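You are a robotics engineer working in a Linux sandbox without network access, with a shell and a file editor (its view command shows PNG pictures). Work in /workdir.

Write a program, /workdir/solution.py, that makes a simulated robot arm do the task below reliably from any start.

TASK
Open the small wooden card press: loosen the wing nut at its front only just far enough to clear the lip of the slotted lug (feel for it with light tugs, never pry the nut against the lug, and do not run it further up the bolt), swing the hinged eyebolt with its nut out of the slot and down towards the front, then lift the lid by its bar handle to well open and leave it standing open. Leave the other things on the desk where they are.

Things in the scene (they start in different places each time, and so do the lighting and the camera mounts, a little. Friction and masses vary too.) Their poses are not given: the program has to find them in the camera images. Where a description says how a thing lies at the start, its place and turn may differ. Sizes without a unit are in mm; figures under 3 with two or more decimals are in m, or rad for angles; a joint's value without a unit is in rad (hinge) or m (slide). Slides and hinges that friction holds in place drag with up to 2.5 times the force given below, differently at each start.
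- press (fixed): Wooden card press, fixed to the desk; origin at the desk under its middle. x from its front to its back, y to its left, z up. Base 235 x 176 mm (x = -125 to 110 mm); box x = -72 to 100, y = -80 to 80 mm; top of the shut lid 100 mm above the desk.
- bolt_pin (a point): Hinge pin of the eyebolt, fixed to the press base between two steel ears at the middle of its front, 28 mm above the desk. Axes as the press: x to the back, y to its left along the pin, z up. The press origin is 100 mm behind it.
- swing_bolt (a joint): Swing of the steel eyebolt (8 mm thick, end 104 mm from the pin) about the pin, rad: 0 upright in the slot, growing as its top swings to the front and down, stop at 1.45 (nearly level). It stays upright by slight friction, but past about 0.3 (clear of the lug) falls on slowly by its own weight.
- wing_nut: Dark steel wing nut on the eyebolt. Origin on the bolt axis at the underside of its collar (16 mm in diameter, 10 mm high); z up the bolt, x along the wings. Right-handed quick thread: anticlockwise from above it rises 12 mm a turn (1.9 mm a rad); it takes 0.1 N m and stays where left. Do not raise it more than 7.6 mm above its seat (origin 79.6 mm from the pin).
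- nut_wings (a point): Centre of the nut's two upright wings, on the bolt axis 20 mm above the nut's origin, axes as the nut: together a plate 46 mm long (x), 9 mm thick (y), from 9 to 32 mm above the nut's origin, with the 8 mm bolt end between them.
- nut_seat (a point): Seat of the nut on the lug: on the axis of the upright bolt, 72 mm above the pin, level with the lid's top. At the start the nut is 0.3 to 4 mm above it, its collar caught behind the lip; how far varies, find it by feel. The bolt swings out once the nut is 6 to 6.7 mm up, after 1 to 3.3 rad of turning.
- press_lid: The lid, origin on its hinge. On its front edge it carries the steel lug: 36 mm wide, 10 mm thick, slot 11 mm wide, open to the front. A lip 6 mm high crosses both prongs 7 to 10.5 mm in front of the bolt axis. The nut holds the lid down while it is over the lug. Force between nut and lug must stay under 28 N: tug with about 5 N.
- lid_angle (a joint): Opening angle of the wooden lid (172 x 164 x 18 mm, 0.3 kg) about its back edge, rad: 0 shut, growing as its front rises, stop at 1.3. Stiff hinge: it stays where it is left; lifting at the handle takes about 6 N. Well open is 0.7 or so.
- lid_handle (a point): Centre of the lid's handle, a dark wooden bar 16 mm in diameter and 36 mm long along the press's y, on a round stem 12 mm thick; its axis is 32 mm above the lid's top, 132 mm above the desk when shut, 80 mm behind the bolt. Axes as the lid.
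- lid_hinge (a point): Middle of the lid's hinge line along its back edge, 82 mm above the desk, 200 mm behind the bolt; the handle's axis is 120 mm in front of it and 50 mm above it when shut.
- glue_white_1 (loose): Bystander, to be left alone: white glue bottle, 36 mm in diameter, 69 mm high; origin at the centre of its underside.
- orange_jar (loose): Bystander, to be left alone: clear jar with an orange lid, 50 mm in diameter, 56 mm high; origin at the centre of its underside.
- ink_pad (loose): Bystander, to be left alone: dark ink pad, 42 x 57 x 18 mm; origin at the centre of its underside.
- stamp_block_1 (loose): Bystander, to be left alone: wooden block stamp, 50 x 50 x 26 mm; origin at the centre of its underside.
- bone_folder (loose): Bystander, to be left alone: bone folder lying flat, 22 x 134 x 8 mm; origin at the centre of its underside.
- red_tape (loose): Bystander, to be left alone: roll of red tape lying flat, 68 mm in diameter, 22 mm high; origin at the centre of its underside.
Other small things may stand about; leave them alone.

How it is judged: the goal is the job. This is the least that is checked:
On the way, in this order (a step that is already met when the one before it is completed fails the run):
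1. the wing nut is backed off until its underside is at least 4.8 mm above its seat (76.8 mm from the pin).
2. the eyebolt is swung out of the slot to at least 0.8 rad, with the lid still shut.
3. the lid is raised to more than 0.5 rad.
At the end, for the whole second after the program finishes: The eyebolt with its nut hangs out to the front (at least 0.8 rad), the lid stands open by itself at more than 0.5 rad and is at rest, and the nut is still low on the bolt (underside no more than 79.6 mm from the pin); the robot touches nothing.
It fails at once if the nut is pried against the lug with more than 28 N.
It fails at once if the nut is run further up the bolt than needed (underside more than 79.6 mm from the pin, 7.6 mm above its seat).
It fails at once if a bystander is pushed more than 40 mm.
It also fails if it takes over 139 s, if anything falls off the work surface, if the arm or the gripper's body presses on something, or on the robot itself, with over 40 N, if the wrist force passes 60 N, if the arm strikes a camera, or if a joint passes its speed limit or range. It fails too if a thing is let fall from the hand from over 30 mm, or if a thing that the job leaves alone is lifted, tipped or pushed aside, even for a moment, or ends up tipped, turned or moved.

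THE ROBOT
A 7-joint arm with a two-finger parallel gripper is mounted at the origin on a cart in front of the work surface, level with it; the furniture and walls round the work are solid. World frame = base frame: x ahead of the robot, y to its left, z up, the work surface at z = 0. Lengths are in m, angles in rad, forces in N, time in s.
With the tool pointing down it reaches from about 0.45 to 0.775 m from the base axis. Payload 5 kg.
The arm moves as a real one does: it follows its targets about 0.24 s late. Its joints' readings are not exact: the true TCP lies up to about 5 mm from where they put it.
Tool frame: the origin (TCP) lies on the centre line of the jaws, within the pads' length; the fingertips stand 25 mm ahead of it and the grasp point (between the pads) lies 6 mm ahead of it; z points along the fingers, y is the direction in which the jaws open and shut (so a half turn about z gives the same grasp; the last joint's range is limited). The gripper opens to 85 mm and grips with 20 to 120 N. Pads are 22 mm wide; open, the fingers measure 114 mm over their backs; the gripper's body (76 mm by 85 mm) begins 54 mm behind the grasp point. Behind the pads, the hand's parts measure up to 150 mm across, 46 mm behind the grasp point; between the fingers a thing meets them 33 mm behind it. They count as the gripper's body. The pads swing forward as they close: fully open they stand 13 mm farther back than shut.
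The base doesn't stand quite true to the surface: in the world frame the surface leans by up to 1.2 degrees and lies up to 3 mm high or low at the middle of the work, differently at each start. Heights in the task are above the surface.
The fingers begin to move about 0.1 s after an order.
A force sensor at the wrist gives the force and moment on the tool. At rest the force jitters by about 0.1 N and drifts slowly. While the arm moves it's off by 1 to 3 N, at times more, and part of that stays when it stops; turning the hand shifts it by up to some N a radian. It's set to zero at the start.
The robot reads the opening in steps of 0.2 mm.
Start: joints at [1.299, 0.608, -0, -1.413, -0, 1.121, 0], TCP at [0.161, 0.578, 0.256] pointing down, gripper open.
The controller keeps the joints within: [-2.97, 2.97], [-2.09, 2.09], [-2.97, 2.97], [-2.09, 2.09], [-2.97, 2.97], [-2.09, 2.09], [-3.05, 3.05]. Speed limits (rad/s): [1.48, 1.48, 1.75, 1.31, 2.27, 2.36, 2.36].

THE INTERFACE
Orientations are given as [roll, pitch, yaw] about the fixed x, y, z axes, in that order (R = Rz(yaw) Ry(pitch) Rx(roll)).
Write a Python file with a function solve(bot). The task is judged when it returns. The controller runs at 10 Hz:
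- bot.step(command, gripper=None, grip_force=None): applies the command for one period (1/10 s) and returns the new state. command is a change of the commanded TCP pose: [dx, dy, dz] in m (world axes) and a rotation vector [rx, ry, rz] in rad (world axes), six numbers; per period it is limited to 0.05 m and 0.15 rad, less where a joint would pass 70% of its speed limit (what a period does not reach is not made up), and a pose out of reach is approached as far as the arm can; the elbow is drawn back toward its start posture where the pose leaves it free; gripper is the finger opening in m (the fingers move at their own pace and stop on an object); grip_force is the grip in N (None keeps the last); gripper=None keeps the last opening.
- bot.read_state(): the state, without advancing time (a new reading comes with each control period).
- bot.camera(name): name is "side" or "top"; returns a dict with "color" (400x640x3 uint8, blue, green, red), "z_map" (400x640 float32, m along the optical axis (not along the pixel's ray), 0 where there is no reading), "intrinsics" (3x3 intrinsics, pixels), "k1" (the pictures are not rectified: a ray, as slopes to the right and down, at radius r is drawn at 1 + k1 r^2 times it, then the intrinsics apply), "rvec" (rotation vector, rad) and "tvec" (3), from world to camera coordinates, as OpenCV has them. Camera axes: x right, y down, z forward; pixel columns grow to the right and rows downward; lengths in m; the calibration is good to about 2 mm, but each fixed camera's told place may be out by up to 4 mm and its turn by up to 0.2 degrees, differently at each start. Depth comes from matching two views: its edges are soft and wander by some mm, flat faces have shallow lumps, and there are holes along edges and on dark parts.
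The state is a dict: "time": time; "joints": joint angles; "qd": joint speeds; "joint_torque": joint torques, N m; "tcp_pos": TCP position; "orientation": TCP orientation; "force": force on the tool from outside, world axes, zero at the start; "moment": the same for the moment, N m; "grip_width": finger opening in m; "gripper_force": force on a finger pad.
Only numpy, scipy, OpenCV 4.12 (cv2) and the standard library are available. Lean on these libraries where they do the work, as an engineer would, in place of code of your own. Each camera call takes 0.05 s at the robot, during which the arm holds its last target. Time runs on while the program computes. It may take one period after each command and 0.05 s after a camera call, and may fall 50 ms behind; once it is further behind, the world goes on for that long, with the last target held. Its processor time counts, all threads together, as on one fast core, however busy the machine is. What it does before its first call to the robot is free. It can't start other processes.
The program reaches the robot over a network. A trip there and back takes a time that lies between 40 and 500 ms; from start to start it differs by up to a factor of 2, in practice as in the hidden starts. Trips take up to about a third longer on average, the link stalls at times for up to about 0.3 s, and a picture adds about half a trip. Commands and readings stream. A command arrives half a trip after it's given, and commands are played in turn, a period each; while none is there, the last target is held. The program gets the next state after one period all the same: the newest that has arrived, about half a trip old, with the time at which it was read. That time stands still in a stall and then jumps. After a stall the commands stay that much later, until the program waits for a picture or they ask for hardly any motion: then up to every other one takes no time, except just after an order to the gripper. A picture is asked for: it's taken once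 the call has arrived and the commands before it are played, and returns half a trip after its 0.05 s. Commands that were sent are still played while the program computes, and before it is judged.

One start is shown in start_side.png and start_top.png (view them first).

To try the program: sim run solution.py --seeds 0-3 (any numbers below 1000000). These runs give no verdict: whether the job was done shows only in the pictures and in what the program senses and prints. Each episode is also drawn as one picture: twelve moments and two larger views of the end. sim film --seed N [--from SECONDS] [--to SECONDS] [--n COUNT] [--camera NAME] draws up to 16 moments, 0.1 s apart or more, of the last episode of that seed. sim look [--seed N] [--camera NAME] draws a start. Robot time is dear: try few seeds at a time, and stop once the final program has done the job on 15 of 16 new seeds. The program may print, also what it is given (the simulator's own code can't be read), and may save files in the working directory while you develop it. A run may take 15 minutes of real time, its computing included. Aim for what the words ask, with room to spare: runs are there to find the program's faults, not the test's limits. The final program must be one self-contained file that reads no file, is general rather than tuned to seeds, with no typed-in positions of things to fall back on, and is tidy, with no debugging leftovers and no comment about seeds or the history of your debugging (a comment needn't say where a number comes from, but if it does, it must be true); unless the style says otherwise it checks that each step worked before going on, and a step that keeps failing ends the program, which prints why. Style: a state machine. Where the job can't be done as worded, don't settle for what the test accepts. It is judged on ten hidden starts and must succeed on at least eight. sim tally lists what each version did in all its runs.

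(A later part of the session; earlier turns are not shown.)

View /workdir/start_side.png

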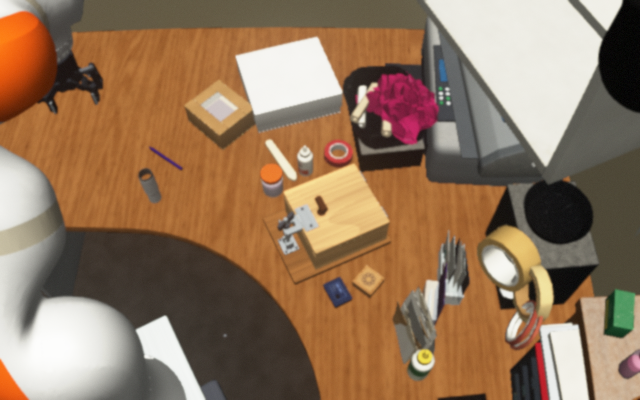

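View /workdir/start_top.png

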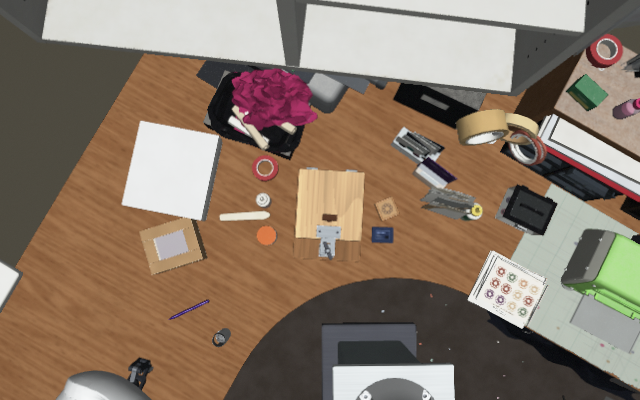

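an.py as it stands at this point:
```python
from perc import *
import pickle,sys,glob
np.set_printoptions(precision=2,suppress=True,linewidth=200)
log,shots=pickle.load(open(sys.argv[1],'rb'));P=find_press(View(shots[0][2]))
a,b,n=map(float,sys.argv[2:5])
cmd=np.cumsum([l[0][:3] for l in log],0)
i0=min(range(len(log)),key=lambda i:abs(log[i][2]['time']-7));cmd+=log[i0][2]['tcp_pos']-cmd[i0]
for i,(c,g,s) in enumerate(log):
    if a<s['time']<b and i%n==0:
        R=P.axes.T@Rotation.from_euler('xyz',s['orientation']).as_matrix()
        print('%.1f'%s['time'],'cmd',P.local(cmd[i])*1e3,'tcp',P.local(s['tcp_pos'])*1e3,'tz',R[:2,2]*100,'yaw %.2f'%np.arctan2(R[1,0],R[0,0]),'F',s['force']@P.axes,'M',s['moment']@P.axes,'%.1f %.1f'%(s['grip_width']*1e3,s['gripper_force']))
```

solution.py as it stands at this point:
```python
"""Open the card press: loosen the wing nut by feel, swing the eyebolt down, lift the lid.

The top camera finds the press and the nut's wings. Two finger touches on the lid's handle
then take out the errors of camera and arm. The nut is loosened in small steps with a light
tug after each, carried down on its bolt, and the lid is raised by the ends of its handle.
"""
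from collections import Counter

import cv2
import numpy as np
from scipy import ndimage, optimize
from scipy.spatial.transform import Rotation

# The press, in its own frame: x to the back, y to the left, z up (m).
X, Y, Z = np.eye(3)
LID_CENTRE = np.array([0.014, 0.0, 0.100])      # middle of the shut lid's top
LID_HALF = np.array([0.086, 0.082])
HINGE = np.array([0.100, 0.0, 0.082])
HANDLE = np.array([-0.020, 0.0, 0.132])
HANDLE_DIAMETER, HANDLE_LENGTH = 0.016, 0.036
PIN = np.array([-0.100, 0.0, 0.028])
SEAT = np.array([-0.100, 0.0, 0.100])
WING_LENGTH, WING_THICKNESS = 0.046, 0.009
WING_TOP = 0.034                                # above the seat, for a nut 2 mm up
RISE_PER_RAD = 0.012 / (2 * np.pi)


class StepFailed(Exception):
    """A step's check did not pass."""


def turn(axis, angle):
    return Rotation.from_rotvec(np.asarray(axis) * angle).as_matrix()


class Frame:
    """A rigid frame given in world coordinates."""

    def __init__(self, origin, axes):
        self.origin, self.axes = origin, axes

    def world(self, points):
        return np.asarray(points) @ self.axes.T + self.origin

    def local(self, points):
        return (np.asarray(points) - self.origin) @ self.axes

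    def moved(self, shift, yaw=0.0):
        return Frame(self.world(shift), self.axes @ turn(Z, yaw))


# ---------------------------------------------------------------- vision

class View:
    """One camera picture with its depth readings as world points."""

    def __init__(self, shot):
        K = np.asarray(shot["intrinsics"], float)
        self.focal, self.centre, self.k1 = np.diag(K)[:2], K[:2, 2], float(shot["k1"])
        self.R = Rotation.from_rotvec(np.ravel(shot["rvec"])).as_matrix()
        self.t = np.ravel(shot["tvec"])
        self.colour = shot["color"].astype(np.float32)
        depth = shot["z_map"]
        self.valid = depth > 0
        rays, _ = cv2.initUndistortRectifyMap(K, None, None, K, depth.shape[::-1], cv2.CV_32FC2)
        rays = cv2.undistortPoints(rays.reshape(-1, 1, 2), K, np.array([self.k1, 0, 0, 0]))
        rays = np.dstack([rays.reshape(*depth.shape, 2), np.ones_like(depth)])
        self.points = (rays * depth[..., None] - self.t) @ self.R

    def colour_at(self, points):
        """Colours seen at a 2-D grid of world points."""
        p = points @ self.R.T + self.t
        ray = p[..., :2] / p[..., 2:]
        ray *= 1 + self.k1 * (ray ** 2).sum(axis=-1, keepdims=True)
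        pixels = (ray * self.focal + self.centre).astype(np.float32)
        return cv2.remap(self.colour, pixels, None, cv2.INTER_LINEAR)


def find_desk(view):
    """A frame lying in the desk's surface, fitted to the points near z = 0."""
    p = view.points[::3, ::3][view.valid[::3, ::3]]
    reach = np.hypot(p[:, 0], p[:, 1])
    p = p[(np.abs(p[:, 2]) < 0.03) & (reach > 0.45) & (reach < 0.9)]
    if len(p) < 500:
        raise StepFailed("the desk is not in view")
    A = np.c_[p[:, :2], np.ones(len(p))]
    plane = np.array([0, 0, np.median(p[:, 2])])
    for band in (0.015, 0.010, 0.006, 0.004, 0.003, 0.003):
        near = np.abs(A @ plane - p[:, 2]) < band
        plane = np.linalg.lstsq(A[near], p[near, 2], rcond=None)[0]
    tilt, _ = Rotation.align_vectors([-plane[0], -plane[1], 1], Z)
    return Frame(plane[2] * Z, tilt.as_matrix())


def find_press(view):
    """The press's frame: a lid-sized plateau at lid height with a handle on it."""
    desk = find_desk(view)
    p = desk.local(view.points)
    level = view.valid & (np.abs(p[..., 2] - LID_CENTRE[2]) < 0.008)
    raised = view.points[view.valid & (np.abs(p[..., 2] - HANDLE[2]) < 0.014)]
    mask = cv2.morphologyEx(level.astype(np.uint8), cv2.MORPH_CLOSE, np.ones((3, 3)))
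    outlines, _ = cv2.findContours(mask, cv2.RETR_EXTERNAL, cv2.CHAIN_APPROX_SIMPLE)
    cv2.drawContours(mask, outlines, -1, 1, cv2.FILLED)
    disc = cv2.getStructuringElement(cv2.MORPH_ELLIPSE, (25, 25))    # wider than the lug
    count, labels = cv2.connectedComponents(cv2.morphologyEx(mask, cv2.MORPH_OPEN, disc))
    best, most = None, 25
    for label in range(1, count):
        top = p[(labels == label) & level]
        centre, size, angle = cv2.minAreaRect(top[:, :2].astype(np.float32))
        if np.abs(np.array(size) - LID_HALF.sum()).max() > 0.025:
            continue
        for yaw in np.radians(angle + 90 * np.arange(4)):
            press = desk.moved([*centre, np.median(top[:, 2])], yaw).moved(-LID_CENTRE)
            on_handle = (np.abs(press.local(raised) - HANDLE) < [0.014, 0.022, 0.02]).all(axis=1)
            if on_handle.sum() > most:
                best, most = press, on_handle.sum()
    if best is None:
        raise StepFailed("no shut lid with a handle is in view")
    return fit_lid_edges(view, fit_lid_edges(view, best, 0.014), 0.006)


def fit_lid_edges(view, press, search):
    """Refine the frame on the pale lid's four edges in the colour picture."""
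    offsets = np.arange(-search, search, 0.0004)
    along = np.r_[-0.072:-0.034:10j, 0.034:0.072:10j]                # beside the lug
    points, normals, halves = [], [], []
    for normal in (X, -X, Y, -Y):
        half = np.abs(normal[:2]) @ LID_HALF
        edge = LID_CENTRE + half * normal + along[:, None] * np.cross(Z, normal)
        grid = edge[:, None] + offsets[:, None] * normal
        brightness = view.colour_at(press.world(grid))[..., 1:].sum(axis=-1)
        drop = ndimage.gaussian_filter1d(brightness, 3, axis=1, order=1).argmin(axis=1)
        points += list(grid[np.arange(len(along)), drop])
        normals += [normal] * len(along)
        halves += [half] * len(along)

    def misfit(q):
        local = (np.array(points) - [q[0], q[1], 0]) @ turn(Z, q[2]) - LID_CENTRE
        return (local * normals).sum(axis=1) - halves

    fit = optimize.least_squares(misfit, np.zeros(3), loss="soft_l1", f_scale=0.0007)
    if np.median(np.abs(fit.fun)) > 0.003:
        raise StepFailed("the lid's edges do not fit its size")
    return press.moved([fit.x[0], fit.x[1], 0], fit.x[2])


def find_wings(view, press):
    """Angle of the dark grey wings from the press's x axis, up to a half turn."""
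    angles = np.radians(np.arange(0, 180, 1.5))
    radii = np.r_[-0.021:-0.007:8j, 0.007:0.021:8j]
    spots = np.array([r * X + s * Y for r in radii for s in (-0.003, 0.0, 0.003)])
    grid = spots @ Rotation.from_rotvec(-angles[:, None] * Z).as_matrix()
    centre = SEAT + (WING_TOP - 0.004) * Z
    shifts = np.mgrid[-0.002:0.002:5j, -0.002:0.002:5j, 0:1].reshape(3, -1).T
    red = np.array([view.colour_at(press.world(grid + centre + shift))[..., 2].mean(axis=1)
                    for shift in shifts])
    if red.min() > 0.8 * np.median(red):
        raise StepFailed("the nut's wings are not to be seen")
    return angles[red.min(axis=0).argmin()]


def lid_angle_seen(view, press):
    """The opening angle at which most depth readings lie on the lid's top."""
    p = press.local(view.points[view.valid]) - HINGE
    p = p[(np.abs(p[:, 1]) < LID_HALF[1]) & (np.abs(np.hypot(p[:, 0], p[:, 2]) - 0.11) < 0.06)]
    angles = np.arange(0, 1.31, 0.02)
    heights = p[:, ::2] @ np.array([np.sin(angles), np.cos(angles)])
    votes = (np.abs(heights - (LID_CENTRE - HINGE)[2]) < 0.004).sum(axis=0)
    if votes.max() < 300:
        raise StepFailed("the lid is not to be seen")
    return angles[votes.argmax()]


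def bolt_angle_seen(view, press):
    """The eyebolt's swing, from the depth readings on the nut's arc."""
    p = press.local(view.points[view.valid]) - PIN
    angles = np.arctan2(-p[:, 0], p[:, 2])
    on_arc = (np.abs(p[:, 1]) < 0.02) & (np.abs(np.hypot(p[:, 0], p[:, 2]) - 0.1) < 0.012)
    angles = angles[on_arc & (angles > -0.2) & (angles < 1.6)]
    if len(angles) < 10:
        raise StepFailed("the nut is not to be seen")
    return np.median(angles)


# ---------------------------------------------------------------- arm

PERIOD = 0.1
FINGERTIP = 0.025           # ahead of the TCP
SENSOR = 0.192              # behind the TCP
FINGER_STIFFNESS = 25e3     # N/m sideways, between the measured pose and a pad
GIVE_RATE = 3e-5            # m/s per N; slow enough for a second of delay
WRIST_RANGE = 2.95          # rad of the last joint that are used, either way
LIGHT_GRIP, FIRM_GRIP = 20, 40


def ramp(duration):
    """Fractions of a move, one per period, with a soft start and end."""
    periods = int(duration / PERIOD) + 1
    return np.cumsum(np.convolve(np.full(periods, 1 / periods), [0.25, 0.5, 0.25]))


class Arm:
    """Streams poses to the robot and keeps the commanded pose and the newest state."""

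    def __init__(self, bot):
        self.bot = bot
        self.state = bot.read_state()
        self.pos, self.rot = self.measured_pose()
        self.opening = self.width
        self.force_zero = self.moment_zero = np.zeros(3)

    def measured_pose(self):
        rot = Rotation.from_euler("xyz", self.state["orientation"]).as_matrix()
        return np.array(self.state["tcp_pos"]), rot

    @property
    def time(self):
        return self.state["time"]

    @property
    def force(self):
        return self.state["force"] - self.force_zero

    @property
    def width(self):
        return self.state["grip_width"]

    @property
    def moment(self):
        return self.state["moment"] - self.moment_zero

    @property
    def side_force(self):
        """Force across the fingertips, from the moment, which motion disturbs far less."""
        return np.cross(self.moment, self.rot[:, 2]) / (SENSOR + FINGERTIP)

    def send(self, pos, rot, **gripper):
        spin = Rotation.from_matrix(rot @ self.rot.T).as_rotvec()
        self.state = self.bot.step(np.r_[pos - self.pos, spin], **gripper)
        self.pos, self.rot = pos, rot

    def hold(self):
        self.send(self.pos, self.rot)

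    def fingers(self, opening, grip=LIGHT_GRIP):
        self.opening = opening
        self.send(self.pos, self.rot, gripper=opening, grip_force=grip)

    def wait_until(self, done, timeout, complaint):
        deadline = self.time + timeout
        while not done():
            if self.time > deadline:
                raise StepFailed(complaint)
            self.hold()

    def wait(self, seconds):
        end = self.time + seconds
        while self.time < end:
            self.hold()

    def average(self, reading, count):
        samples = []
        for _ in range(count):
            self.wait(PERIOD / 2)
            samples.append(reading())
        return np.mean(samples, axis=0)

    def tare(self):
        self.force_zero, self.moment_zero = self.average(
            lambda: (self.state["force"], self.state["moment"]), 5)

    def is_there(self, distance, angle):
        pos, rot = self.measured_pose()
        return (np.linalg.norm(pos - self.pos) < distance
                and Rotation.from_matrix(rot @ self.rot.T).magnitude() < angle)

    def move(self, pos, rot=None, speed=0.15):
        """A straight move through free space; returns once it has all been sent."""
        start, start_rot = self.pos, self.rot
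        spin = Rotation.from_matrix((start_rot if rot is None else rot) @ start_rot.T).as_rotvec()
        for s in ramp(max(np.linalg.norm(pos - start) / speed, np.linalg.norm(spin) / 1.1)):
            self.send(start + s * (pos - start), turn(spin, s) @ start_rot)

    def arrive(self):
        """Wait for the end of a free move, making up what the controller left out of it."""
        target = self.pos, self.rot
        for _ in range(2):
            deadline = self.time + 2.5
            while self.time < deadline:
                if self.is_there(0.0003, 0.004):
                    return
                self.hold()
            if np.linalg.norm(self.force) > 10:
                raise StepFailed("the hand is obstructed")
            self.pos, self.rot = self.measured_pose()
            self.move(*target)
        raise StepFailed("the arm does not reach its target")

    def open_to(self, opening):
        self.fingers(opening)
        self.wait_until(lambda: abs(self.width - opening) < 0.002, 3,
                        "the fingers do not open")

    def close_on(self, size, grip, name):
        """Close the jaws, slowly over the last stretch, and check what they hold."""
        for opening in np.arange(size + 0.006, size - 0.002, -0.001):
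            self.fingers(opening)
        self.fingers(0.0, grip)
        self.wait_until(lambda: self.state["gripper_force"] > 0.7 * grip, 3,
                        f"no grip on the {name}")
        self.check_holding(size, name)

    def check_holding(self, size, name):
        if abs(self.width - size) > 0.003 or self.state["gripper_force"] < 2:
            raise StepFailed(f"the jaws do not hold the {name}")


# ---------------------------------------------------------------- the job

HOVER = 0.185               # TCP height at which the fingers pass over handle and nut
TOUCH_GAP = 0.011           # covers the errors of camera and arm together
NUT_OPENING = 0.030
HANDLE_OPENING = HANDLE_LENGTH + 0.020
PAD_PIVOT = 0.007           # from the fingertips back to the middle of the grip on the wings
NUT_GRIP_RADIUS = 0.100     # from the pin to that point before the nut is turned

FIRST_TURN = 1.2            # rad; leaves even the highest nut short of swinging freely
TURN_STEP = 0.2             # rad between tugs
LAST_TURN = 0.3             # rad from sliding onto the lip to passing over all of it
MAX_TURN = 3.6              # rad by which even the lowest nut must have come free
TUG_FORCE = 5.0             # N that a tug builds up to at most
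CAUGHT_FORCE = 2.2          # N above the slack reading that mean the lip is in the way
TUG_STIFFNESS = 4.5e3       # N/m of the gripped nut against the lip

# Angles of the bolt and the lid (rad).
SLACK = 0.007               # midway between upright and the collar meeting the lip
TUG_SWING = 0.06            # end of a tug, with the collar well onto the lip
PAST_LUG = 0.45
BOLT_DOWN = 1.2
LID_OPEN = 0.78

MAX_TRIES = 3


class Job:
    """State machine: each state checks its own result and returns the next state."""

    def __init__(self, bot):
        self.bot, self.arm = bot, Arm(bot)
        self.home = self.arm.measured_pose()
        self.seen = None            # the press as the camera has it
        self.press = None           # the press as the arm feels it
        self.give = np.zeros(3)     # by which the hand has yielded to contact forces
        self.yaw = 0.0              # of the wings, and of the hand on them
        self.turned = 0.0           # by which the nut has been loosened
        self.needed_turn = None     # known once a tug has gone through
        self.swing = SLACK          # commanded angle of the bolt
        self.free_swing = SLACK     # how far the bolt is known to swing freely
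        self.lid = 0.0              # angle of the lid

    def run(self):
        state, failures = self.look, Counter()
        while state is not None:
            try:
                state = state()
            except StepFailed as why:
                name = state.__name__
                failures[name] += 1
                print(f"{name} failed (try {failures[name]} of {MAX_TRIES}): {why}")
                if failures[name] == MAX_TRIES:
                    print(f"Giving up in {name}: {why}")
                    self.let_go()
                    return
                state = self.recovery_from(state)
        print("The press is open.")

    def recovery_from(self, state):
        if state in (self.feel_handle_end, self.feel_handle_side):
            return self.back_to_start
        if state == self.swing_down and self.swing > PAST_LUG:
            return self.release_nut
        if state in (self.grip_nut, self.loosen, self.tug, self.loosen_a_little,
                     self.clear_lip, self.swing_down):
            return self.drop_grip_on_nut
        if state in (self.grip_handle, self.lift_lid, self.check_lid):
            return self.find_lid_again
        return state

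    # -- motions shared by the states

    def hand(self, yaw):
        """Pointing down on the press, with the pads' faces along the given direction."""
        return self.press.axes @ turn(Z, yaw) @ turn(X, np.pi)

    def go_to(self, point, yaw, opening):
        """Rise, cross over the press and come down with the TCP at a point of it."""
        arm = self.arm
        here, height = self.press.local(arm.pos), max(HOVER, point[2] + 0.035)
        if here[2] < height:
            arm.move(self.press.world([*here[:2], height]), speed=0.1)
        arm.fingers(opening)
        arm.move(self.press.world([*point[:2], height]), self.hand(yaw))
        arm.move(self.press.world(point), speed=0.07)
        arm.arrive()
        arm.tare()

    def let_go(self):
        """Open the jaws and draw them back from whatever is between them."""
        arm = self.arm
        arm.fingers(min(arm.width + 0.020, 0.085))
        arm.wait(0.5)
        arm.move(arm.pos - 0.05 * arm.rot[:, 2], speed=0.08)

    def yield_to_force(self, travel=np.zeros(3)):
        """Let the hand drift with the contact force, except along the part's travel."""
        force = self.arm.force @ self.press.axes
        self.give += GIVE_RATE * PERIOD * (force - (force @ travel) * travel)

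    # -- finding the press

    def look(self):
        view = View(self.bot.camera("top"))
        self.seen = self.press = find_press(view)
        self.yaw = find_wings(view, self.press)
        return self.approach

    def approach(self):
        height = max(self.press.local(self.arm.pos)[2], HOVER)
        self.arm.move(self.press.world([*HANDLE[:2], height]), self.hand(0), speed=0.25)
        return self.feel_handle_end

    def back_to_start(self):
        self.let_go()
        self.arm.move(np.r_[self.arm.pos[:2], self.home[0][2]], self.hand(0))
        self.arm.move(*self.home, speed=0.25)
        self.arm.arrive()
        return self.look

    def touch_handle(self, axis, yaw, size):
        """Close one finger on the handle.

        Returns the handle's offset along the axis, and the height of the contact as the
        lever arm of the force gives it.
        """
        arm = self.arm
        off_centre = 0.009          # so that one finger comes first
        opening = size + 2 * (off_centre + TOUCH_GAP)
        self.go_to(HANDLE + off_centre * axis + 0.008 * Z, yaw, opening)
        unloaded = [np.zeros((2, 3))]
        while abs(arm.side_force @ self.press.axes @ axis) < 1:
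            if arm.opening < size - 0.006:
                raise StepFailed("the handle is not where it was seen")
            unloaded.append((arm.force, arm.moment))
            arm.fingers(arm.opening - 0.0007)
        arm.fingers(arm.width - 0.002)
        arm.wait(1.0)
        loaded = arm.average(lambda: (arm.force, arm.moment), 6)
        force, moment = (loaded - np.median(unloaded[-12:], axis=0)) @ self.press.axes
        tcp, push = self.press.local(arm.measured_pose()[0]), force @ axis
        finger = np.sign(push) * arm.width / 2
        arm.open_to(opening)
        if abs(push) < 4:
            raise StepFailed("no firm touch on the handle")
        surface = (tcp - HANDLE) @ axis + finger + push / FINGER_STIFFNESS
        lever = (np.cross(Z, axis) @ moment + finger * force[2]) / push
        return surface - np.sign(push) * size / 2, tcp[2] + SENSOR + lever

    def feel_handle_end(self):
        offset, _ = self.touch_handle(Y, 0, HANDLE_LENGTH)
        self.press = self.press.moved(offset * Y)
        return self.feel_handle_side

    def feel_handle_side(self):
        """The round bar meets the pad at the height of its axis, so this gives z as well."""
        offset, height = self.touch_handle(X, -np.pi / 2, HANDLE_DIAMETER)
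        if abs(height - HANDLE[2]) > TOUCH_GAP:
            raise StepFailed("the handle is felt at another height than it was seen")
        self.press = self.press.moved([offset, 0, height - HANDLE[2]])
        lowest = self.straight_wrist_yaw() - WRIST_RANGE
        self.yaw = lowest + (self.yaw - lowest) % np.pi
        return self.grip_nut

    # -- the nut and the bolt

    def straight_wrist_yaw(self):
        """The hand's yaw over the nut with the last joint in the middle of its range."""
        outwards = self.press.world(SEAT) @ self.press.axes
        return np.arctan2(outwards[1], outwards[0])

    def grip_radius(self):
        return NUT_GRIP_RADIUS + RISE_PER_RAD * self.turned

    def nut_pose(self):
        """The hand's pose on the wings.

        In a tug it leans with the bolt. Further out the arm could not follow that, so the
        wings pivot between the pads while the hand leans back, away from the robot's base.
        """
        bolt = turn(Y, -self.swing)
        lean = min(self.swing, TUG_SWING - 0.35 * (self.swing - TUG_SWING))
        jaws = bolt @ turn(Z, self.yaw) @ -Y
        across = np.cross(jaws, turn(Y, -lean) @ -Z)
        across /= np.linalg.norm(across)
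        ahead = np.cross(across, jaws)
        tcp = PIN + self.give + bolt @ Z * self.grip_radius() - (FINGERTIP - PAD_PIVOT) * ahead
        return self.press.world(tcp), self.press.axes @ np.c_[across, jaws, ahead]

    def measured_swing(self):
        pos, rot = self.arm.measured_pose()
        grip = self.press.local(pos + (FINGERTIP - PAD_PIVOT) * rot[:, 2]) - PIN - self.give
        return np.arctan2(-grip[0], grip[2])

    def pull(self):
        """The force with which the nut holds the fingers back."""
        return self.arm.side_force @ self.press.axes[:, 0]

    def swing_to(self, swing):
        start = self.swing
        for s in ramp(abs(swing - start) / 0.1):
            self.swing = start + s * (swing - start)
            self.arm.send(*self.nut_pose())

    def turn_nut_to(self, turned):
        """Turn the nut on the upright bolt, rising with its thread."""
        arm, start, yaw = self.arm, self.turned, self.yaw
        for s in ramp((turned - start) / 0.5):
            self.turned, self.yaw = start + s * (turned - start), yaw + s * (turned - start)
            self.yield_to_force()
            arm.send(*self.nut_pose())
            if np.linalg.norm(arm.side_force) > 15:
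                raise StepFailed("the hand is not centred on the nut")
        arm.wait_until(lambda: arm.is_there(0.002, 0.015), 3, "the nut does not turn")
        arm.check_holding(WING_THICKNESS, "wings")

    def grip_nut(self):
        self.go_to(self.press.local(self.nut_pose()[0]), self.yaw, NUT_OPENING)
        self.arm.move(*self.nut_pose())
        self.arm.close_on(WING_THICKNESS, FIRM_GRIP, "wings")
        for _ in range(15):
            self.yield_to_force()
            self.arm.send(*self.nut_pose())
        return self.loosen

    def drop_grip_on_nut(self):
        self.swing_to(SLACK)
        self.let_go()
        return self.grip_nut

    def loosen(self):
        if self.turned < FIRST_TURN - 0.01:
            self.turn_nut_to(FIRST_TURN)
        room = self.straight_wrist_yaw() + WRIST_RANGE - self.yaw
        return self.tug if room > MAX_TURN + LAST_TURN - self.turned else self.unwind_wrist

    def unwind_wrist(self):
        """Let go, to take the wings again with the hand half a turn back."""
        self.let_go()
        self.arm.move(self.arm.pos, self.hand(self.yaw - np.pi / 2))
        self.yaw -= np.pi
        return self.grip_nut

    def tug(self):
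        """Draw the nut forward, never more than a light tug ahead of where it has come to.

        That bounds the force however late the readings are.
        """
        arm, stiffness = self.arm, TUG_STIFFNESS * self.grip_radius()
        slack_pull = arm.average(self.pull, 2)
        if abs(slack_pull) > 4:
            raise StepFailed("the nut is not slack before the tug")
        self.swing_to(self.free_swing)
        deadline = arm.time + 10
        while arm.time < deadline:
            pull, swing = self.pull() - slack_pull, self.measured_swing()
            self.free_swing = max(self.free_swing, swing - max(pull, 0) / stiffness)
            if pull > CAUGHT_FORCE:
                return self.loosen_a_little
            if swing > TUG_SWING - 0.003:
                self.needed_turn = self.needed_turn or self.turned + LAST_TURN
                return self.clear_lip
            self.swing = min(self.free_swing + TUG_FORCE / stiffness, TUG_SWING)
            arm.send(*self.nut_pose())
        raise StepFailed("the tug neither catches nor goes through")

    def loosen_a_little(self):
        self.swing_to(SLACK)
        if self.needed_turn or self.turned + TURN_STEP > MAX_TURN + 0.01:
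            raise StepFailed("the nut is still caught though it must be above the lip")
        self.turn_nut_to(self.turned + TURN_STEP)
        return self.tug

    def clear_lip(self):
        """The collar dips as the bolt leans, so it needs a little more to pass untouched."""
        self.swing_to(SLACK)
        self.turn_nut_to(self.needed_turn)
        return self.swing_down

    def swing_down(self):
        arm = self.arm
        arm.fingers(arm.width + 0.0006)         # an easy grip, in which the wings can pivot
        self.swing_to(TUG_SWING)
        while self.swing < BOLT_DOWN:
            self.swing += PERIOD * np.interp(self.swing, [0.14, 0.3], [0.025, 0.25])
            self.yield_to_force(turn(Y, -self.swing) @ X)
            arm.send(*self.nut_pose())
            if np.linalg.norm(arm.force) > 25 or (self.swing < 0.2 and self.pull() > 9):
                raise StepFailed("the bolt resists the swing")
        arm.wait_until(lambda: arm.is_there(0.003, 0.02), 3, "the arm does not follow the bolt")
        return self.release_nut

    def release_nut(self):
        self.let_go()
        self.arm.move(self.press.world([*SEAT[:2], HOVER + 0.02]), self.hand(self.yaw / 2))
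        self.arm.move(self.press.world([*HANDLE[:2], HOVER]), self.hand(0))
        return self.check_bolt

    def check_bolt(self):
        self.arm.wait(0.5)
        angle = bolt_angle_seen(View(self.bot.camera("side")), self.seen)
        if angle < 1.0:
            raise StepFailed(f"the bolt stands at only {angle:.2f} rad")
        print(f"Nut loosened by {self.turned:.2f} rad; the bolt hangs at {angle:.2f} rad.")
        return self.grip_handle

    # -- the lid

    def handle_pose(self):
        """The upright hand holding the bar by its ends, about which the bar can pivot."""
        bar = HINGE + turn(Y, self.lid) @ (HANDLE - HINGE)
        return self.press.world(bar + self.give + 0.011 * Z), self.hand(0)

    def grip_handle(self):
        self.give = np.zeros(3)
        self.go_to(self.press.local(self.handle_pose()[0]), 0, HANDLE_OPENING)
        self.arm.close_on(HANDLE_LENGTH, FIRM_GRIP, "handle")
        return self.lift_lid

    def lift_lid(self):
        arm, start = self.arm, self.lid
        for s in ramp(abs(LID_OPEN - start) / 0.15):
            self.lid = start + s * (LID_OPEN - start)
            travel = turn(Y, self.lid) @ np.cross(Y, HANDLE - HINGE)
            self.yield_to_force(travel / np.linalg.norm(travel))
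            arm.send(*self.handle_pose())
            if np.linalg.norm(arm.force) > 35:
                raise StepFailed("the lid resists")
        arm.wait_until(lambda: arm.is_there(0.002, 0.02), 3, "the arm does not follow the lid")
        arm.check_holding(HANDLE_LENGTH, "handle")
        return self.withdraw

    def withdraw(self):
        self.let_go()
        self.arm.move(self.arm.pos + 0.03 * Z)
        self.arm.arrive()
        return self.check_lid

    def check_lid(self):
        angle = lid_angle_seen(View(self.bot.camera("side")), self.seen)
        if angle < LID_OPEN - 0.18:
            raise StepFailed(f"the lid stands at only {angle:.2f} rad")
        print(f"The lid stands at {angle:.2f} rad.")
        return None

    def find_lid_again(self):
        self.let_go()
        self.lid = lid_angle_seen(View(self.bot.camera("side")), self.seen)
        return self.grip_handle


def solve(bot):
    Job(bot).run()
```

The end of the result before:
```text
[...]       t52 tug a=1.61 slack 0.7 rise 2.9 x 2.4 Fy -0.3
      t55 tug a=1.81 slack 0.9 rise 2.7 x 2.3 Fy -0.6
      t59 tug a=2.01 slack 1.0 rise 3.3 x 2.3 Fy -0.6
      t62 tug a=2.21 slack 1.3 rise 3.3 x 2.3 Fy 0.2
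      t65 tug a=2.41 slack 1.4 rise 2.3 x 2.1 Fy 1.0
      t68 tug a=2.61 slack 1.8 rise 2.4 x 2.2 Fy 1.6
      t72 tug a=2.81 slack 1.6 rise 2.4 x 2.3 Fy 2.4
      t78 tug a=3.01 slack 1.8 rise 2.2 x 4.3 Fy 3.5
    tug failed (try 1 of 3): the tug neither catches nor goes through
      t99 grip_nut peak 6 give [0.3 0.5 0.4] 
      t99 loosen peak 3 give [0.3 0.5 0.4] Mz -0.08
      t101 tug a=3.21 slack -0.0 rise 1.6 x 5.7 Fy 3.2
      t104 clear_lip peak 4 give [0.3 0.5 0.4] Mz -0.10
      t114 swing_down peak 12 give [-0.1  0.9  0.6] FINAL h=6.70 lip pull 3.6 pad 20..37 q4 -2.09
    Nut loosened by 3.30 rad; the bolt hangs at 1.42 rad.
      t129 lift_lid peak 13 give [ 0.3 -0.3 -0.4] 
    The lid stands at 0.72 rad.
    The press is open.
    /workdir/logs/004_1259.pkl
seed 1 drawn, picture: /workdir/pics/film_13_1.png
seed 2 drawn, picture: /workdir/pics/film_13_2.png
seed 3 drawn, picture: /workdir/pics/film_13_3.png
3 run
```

```bash
cd /workdir; python an.py logs/004* 19 26 2 | cut -c1-6,40-; python an.py logs/003* 18 22.5 2 | cut -c1-6,40-; python - <<'E'
import pickle,numpy as np
log,_=pickle.load(open('logs/004_1259.pkl','rb'))
print([(round(l[2]['time']),round(l[2]['joints'][3],3)) for l in log[::10] if 76<l[2]['time']<116])
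E
```

```text
19.1 c0.99   0.24 139.99] tz [-0.01  0.  ] yaw -1.57 F [-0.13 -0.11 -0.14] M [-0.    0.02  0.  ] 49.7 0.0
19.3 c1.01   0.22 139.97] tz [-0.01  0.  ] yaw -1.57 F [-0.17 -0.18 -0.12] M [-0.    0.01 -0.  ] 48.4 0.0
19.5 c0.98   0.21 139.98] tz [-0.01 -0.  ] yaw -1.57 F [-0.06 -0.12 -0.04] M [-0.    0.02  0.  ] 46.9 0.0
19.7 c0.98   0.23 140.01] tz [-0. -0.] yaw -1.57 F [-0.06 -0.04 -0.08] M [-0.    0.03  0.  ] 45.6 0.0
19.9 c1.     0.21 139.98] tz [-0.01 -0.  ] yaw -1.57 F [-0.14 -0.1  -0.06] M [-0.    0.02 -0.  ] 44.0 0.0
20.1 c1.     0.24 139.99] tz [-0.01  0.  ] yaw -1.57 F [-0.09  0.05 -0.03] M [ 0.01  0.02 -0.  ] 42.7 0.0
20.3 c0.97   0.21 139.99] tz [-0. -0.] yaw -1.57 F [-0.15 -0.07 -0.05] M [ 0.    0.02 -0.  ] 41.4 0.0
20.5 c0.99   0.24 140.01] tz [-0.01 -0.  ] yaw -1.57 F [-0.22 -0.11  0.19] M [0.   0.02 0.  ] 39.9 0.0
20.7 c0.97   0.23 140.01] tz [-0. -0.] yaw -1.57 F [-0.12 -0.16 -0.1 ] M [-0.    0.02  0.  ] 38.5 0.0
20.9 c0.98   0.25 140.02] tz [-0.  0.] yaw -1.57 F [-0.15 -0.14  0.  ] M [ 0.    0.03 -0.  ] 37.0 0.0
21.1 c0.98   0.2  140.02] tz [-0. -0.] yaw -1.57 F [-0.15 -0.07 -0.  ] M [-0.    0.03 -0.  ] 35.7 0.0
21.3 c0.97   0.22 140.  ] tz [-0.  0.] yaw -1.57 F [-0.09 -0.1   0.04] M [-0.    0.02 -0.  ] 34.4 0.0
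21.5 c0.98   0.23 140.02] tz [-0.  0.] yaw -1.57 F [-0.12 -0.15  0.06] M [ 0.    0.03 -0.  ] 33.1 0.0
21.7 c0.99   0.23 140.02] tz [-0.  0.] yaw -1.57 F [-0.08 -0.08  0.02] M [0.   0.02 0.  ] 31.5 0.0
21.9 c0.98   0.25 140.02] tz [-0. -0.] yaw -1.57 F [-0.03 -0.07 -0.07] M [ 0.01  0.01 -0.01] 30.0 0.0
22.1 c0.99   0.24 139.99] tz [-0.01  0.  ] yaw -1.57 F [ 0.03 -0.21  0.05] M [-0.01  0.02 -0.  ] 28.7 0.0
22.3 c1.19   0.2  139.96] tz [-0.06 -0.  ] yaw -1.57 F [-3.11 -0.1   2.1 ] M [-0.02  0.62 -0.03] 27.4 1.4
22.5 c1.55   0.2  139.92] tz [-0.17 -0.  ] yaw -1.57 F [-9.25 -0.06  5.79] M [-0.01  1.91 -0.04] 26.1 4.4
22.7 c2.05   0.2  139.87] tz [-0.31 -0.  ] yaw -1.57 F [-14.81  -0.4   11.96] M [-0.03  3.16 -0.04] 24.7 7.3
22.9 c2.47   0.21 139.88] tz [-0.44 -0.  ] yaw -1.57 F [-21.17  -0.36  17.68] M [-0.05  4.54 -0.04] 23.4 10.5
23.1 c1.81   0.23 139.86] tz [-0.24 -0.  ] yaw -1.57 F [-10.4   -0.16   4.63] M [-0.01  2.19 -0.03] 25.4 5.2
23.3 c1.86   0.21 139.81] tz [-0.25 -0.  ] yaw -1.57 F [-10.28  -0.23   4.64] M [-0.01  2.19 -0.04] 25.4 5.2
23.5 c1.8    0.21 139.83] tz [-0.24 -0.  ] yaw -1.57 F [-10.24  -0.34   4.52] M [-0.02  2.19 -0.04] 25.4 5.2
23.6 c1.82   0.2  139.82] tz [-0.24 -0.  ] yaw -1.57 F [-10.29  -0.28   4.64] M [-0.02  2.2  -0.04] 25.4 5.2
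23.9 c1.8    0.2  139.84] tz [-0.24 -0.  ] yaw -1.57 F [-10.23  -0.18   4.62] M [-0.03  2.18 -0.04] 25.4 5.1
24.1 c1.82   0.21 139.82] tz [-0.24 -0.  ] yaw -1.57 F [-10.18  -0.18   4.65] M [-0.03  2.19 -0.04] 25.4 5.1
24.3 c1.83   0.23 139.83] tz [-0.25 -0.  ] yaw -1.57 F [-10.36  -0.22   4.68] M [-0.02  2.19 -0.04] 25.4 5.1
24.5 c1.82   0.2  139.81] tz [-0.25 -0.  ] yaw -1.57 F [-10.27  -0.28   4.73] M [-0.02  2.18 -0.04] 25.4 5.1
24.7 c1.84   0.23 139.84] tz [-0.25 -0.  ] yaw -1.57 F [-10.27  -0.24   4.7 ] M [-0.03  2.2  -0.04] 25.4 5.1
24.9 c0.99   0.24 140.01] tz [-0.01 -0.  ] yaw -1.57 F [-0.   -0.07 -0.15] M [0.   0.02 0.  ] 42.5 0.0
25.1 c0.97   0.22 140.01] tz [-0. -0.] yaw -1.57 F [-0.06 -0.12 -0.04] M [0.01 0.03 0.  ] 56.1 0.0
25.3 c0.96   0.23 139.99] tz [-0.  0.] yaw -1.57 F [-0.12 -0.05 -0.19] M [-0.    0.02 -0.01] 56.1 0.0
25.5 c0.96   0.21 140.02] tz [0. 0.] yaw -1.57 F [-0.11 -0.24 -0.14] M [0.   0.02 0.  ] 56.1 0.0
25.7 c1.04   0.21 142.69] tz [-0.02 -0.  ] yaw -1.57 F [-0.39 -0.68 -0.81] M [ 0.    0.02 -0.  ] 56.1 0.0
25.9 c0.92   0.24 152.17] tz [-0.01  0.  ] yaw -1.57 F [-0.45 -0.54 -0.46] M [-0.    0.02  0.01] 56.1 0.0
18.1 c0.95  -4.43 140.02] tz [ 0.01 -0.  ] yaw -1.57 F [-0.24  0.14  0.13] M [-0.02 -0.01  0.  ] 46.2 0.0
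18.3 c0.97  -4.43 140.01] tz [-0. -0.] yaw -1.57 F [-0.25  0.12  0.18] M [-0.03  0.01 -0.  ] 44.9 0.0
18.5 c1.    -4.39 139.99] tz [-0. -0.] yaw -1.57 F [-0.13  0.06  0.14] M [-0.02  0.01 -0.  ] 43.4 0.0
18.7 c0.96  -4.47 139.99] tz [ 0.   -0.01] yaw -1.57 F [-0.18  0.08  0.08] M [-0.01  0.    0.  ] 42.0 0.0
18.9 c0.96  -4.42 140.  ] tz [ 0. -0.] yaw -1.57 F [-0.19  0.09  0.13] M [-0.01  0.01  0.01] 40.5 0.0
19.0 c0.99  -4.43 139.99] tz [-0.01 -0.01] yaw -1.57 F [-0.2   0.2   0.16] M [-0.02  0.01  0.  ] 39.9 0.0
19.3 c0.97  -4.43 139.99] tz [-0. -0.] yaw -1.57 F [-0.35  0.15  0.18] M [-0.02  0.   -0.  ] 37.9 0.0
19.5 c0.96  -4.43 140.  ] tz [ 0. -0.] yaw -1.57 F [-0.17  0.1   0.26] M [-0.01  0.01 -0.01] 36.4 0.0
19.7 c0.96  -4.45 139.99] tz [ 0.   -0.01] yaw -1.57 F [-0.26  0.08  0.17] M [-0.02  0.01 -0.01] 35.0 0.0
19.9 c0.95  -4.4  140.03] tz [ 0.01 -0.  ] yaw -1.57 F [-0.68  0.14  0.38] M [-0.02  0.06 -0.  ] 33.5 0.1
20.1 c1.32  -4.42 139.98] tz [-0.1  -0.03] yaw -1.57 F [-6.29  0.04  3.95] M [-0.04  1.26 -0.02] 32.4 2.9
20.3 c1.8   -4.44 139.92] tz [-0.23 -0.06] yaw -1.57 F [-12.12  -0.37   8.5 ] M [-0.1   2.55 -0.03] 30.9 5.9
20.5 c2.24  -4.4  139.9 ] tz [-0.34 -0.08] yaw -1.57 F [-18.11  -0.38  12.27] M [-0.11  3.84 -0.03] 29.6 9.0
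20.7 c1.76  -4.44 139.85] tz [-0.21 -0.05] yaw -1.57 F [-10.28   0.2    3.79] M [ 0.01  2.12 -0.03] 31.1 5.1
20.9 c1.74  -4.44 139.86] tz [-0.2  -0.05] yaw -1.57 F [-10.36   0.12   3.81] M [ 0.02  2.13 -0.03] 31.1 5.1
21.1 c1.76  -4.44 139.86] tz [-0.21 -0.05] yaw -1.57 F [-10.24   0.25   3.89] M [ 0.01  2.13 -0.03] 31.1 5.1
21.3 c1.78  -4.44 139.84] tz [-0.21 -0.06] yaw -1.57 F [-10.29   0.15   3.89] M [ 0.01  2.13 -0.04] 31.1 5.1
21.5 c1.78  -4.42 139.83] tz [-0.21 -0.06] yaw -1.57 F [-10.27   0.16   3.89] M [ 0.01  2.13 -0.03] 31.1 5.1
21.7 c1.77  -4.42 139.85] tz [-0.21 -0.05] yaw -1.57 F [-10.31   0.15   3.9 ] M [-0.    2.12 -0.03] 31.1 5.1
21.9 c1.79  -4.44 139.83] tz [-0.22 -0.06] yaw -1.57 F [-10.27   0.18   3.93] M [ 0.    2.12 -0.03] 31.1 5.1
22.1 c1.75  -4.41 139.89] tz [-0.2  -0.05] yaw -1.57 F [-10.25   0.2    3.86] M [-0.    2.13 -0.03] 31.1 5.1
22.3 c1.11  -4.4  139.96] tz [-0.03 -0.01] yaw -1.57 F [-0.   -0.39  0.46] M [-0.02 -0.01  0.01] 39.4 0.0
22.5 c0.97  -4.43 140.  ] tz [-0.   -0.01] yaw -1.57 F [-0.2   0.01  0.07] M [-0.02  0.    0.  ] 56.1 0.0
[(76, np.float64(-2.026)), (78, np.float64(-2.032)), (79, np.float64(-2.036)), (79, np.float64(-1.995)), (80, np.float64(-1.99)), (82, np.float64(-2.013)), (82, np.float64(-2.039)), (83, np.float64(-2.047)), (84, np.float64(-2.05)), (86, np.float64(-2.05)), (86, np.float64(-2.05)), (87, np.float64(-2.05)), (88, np.float64(-2.05)), (89, np.float64(-2.05)), (90, np.float64(-2.05)), (91, np.float64(-2.05)), (93, np.float64(-1.994)), (94, np.float64(-1.983)), (95, np.float64(-1.969)), (95, np.float64(-1.984)), (97, np.float64(-1.984)), (97, np.float64(-1.99)), (98, np.float64(-1.99)), (99, np.float64(-1.99)), (100, np.float64(-2.008)), (101, np.float64(-2.05)), (102, np.float64(-1.999)), (104, np.float64(-1.99)), (104, np.float64(-2.007)), (106, np.float64(-2.052)), (106, np.float64(-2.056)), (108, np.float64(-2.059)), (108, np.float64(-2.063)), (109, np.float64(-2.07)), (110, np.float64(-2.088)), (112, np.float64(-2.086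)), (113, np.float64(-2.049)), (113, np.float64(-1.982)), (115, np.float64(-1.963)), (115, np.float64(-1.935))]
```

```bash
cd /workdir; python - <<'E'
s=open('solution.py').read()
def rep(a,b):
    global s
    assert s.count(a)==1,a
    s=s.replace(a,b)
rep('''        arm.fingers(arm.width - 0.002)
        arm.wait(1.0)
        loaded = arm.average(lambda: (arm.force, arm.moment), 6)''','''        arm.fingers(min(arm.opening, arm.width - 0.003))
        arm.wait(0.8)
        loaded = arm.average(lambda: (arm.force, arm.moment), 5)''')
rep("arm.opening - 0.0007","arm.opening - 0.0006")
rep("TOUCH_GAP = 0.011 ","TOUCH_GAP = 0.012 ")
rep('''FINGER_STIFFNESS = 25e3     # N/m sideways, between the measured pose and a pad
''','''WRIST = 0.274               # centre of the wrist joints, behind the TCP
WRIST_NEAREST = 0.415       # to the base axis, with the elbow almost fully bent
ARM_STIFFNESS = 14e3        # N/m sideways, between the commanded and the measured pose
FINGER_STIFFNESS = 25e3     # N/m sideways, between the measured pose and a pad
''')
rep("NUT_GRIP_RADIUS = 0.100","NUT_GRIP_RADIUS = 0.101")
rep('''TURN_STEP = 0.2             # rad between tugs
LAST_TURN = 0.3             # rad''','''COARSE_TURN = 0.4           # rad after a tug that ends squarely against the lip
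FINE_TURN = 0.2             # rad after a tug in which the collar starts to climb the lip
LAST_TURN = 0.35            # rad''')
rep("TUG_STIFFNESS = 4.5e3       # N/m of the gripped nut against the lip","TUG_STIFFNESS = 3.7e3       # N/m from the commanded pose through the nut to the lip")
rep('''TUG_SWING = 0.06 ''','''AT_LIP = 0.025              # a bolt that swings further has its collar on the lip
TUG_SWING = 0.06 ''')
rep('''        self.free_swing = SLACK     # how far the bolt is known to swing freely
''','''        self.free_swing = SLACK     # how far the bolt is known to swing freely
        self.tug_swing = TUG_SWING  # less where the press stands very near the robot
''')
rep('''        lean = min(self.swing, TUG_SWING - 0.35 * (self.swing - TUG_SWING))
''','''        lean = np.interp(self.swing, [0, self.tug_swing, 0.2, 0.6, BOLT_DOWN],
                         [0, self.tug_swing, -0.04, -0.24, -0.42])
''')
rep('''        self.yaw = lowest + (self.yaw - lowest) % np.pi
        return self.grip_nut
''','''        self.yaw = lowest + (self.yaw - lowest) % np.pi
        mast = self.grip_radius() + FINGERTIP - PAD_PIVOT + WRIST       # from pin to wrist
        spare = np.hypot(*self.press.world(PIN + mast * Z)[:2]) - WRIST_NEAREST
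        self.tug_swing = min(TUG_SWING, spare / mast)
        if self.tug_swing < 0.04:
            raise StepFailed("the press stands too near the robot for a tug")
        return self.grip_nut
''')
rep('''    def measured_swing(self):
        pos, rot = self.arm.measured_pose()
        grip = self.press.local(pos + (FINGERTIP - PAD_PIVOT) * rot[:, 2]) - PIN - self.give
        return np.arctan2(-grip[0], grip[2])
''','''    def swing_carried_out(self):
        """The commanded swing that the newest readings belong to."""
        pos, rot = self.arm.measured_pose()
        grip = self.press.local(pos + (FINGERTIP - PAD_PIVOT) * rot[:, 2]) - PIN - self.give
        return np.arctan2(self.pull() / ARM_STIFFNESS - grip[0], grip[2])
''')
rep("self.pull() - slack_pull, self.measured_swing()","self.pull() - slack_pull, self.swing_carried_out()")
rep("swing > TUG_SWING - 0.003","swing > self.tug_swing - 0.003")
rep("TUG_FORCE / stiffness, TUG_SWING)","TUG_FORCE / stiffness, self.tug_swing)")
rep("self.swing_to(TUG_SWING)","self.swing_to(self.tug_swing)")
rep("self.swing_to(self.free_swing)","self.swing_to(min(self.free_swing, self.tug_swing))")
rep('''        if self.needed_turn or self.turned + TURN_STEP > MAX_TURN + 0.01:
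            raise StepFailed("the nut is still caught though it must be above the lip")
        self.turn_nut_to(self.turned + TURN_STEP)
''','''        if self.needed_turn or self.turned > MAX_TURN - 0.01:
            raise StepFailed("the nut is still caught though it must be above the lip")
        step = COARSE_TURN if self.free_swing < AT_LIP else FINE_TURN
        self.turn_nut_to(min(self.turned + step, MAX_TURN))
''')
rep("MAX_TURN = 3.6              # rad by which even the lowest nut must have come free","MAX_TURN = 3.4              # rad by which even the lowest nut must have come free")
open('solution.py','w').write(s)
E
sed -i 's/self.measured_swing()/self.free_swing/' dbg.py
python - <<'E'
from solution import *
for r,az,py in((.44,.25,.27),(.44,.2,.3),(.44,.35,-.27),(.53,.3,0)):
  for a in(3.4,3.8):
    j=Job.__new__(Job);j.give=np.zeros(3);j.turned=2.5;j.yaw=a-np.pi;j.tug_swing=.06
    R=turn(Z,py);j.press=Frame(np.array([r*np.cos(az),r*np.sin(az),0])+R@X*.1,R);o=[]
    for j.swing in(0,.06,.1,.2,.3,.45,.6,.8,1,1.2):
        p,Q=j.nut_pose();d=np.linalg.norm(p-.274*Q[:,2]-.36*Z);o.append(np.arccos((d*d-.3364)/.336))
    print(r,az,py,a,np.round(o,2))
E
cat > exp3.py <<'E'

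def grip_nut(self):
    arm=self.arm;print('est',(self.seen.local(self.press.origin)*1e3).round(1),arm.time)
    self.go_to(HANDLE+(.008+FINGERTIP+.004)*Z,-np.pi/2,0.)
    while arm.force[2]<1.5: arm.send(arm.pos-.0001*self.press.axes[:,2],arm.rot)
    print('true minus est',(self.press.local(arm.state['tcp_pos'])[2]-.165)*1e3+arm.force[2]/80)
    arm.move(arm.pos+.02*Z);arm.wait(.5)
Job.grip_nut=grip_nut
E
cat solution.py exp3.py logwrap.py > exp.py; sim run exp.py --seeds 3-6
```

```text
0.44 0.25 0.27 3.4 [2.   2.06 2.06 2.04 2.03 2.02 2.   2.   1.98 1.94]
0.44 0.25 0.27 3.8 [2.   2.06 2.07 2.09 2.12 2.14 2.13 2.09 2.01 1.89]
0.44 0.2 0.3 3.4 [2.   2.06 2.06 2.04 2.04 2.03 2.01 2.01 1.99 1.96]
0.44 0.2 0.3 3.8 [2.   2.06 2.08 2.1  2.13 2.16 2.16 2.13 2.05 1.93]
0.44 0.35 -0.27 3.4 [2.   2.05 2.04 2.   1.98 1.94 1.91 1.89 1.86 1.83]
0.44 0.35 -0.27 3.8 [2.   2.05 2.04 2.01 2.   1.95 1.89 1.81 1.71 1.6 ]
0.53 0.3 0 3.4 [1.72 1.8  1.78 1.75 1.73 1.71 1.68 1.66 1.63 1.59]
0.53 0.3 0 3.8 [1.72 1.8  1.8  1.79 1.8  1.79 1.75 1.68 1.58 1.45]
seed 3: ran (35.13 s)
  peaks (forces smoothed over 0.04 s; joint_speed as a share of its limit): {'wrist_N': 25.96, 'joint_speed': 0.39}
  printed:
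    est [ 3.   0.3 -5.5] 25.975
    true minus est 1.6029322770162648
    The press is open.
    /workdir/logs/006_1375.pkl
seed 4: ran (34.87 s)
  peaks (forces smoothed over 0.04 s; joint_speed as a share of its limit): {'wrist_N': 23.09, 'joint_speed': 0.4}
  printed:
    est [ 6.4 -4.9  2.7] 25.9417
    true minus est 2.2789846714262416
    The press is open.
    /workdir/logs/007_1379.pkl
seed 5: ran (30.65 s)
  peaks (forces smoothed over 0.04 s; joint_speed as a share of its limit): {'wrist_N': 21.52, 'joint_speed': 0.4}
  printed:
    est [ 1.9 -3.5 -0.4] 23.2583
    true minus est 3.0189239011802966
    The press is open.
    /workdir/logs/005_1381.pkl
seed 6: ran (33.97 s)
  peaks (forces smoothed over 0.04 s; joint_speed as a share of its limit): {'wrist_N': 22.86, 'joint_speed': 0.4}
  printed:
    est [ 0.6 -3.  -1. ] 24.3333
    true minus est 1.3276474302505348
    The press is open.
    /workdir/logs/008_1382.pkl
seed 3 drawn, picture: /workdir/pics/film_17_3.png
seed 4 drawn, picture: /workdir/pics/film_17_4.png
seed 5 drawn, picture: /workdir/pics/film_17_5.png
seed 6 drawn, picture: /workdir/pics/film_17_6.png
4 run
```

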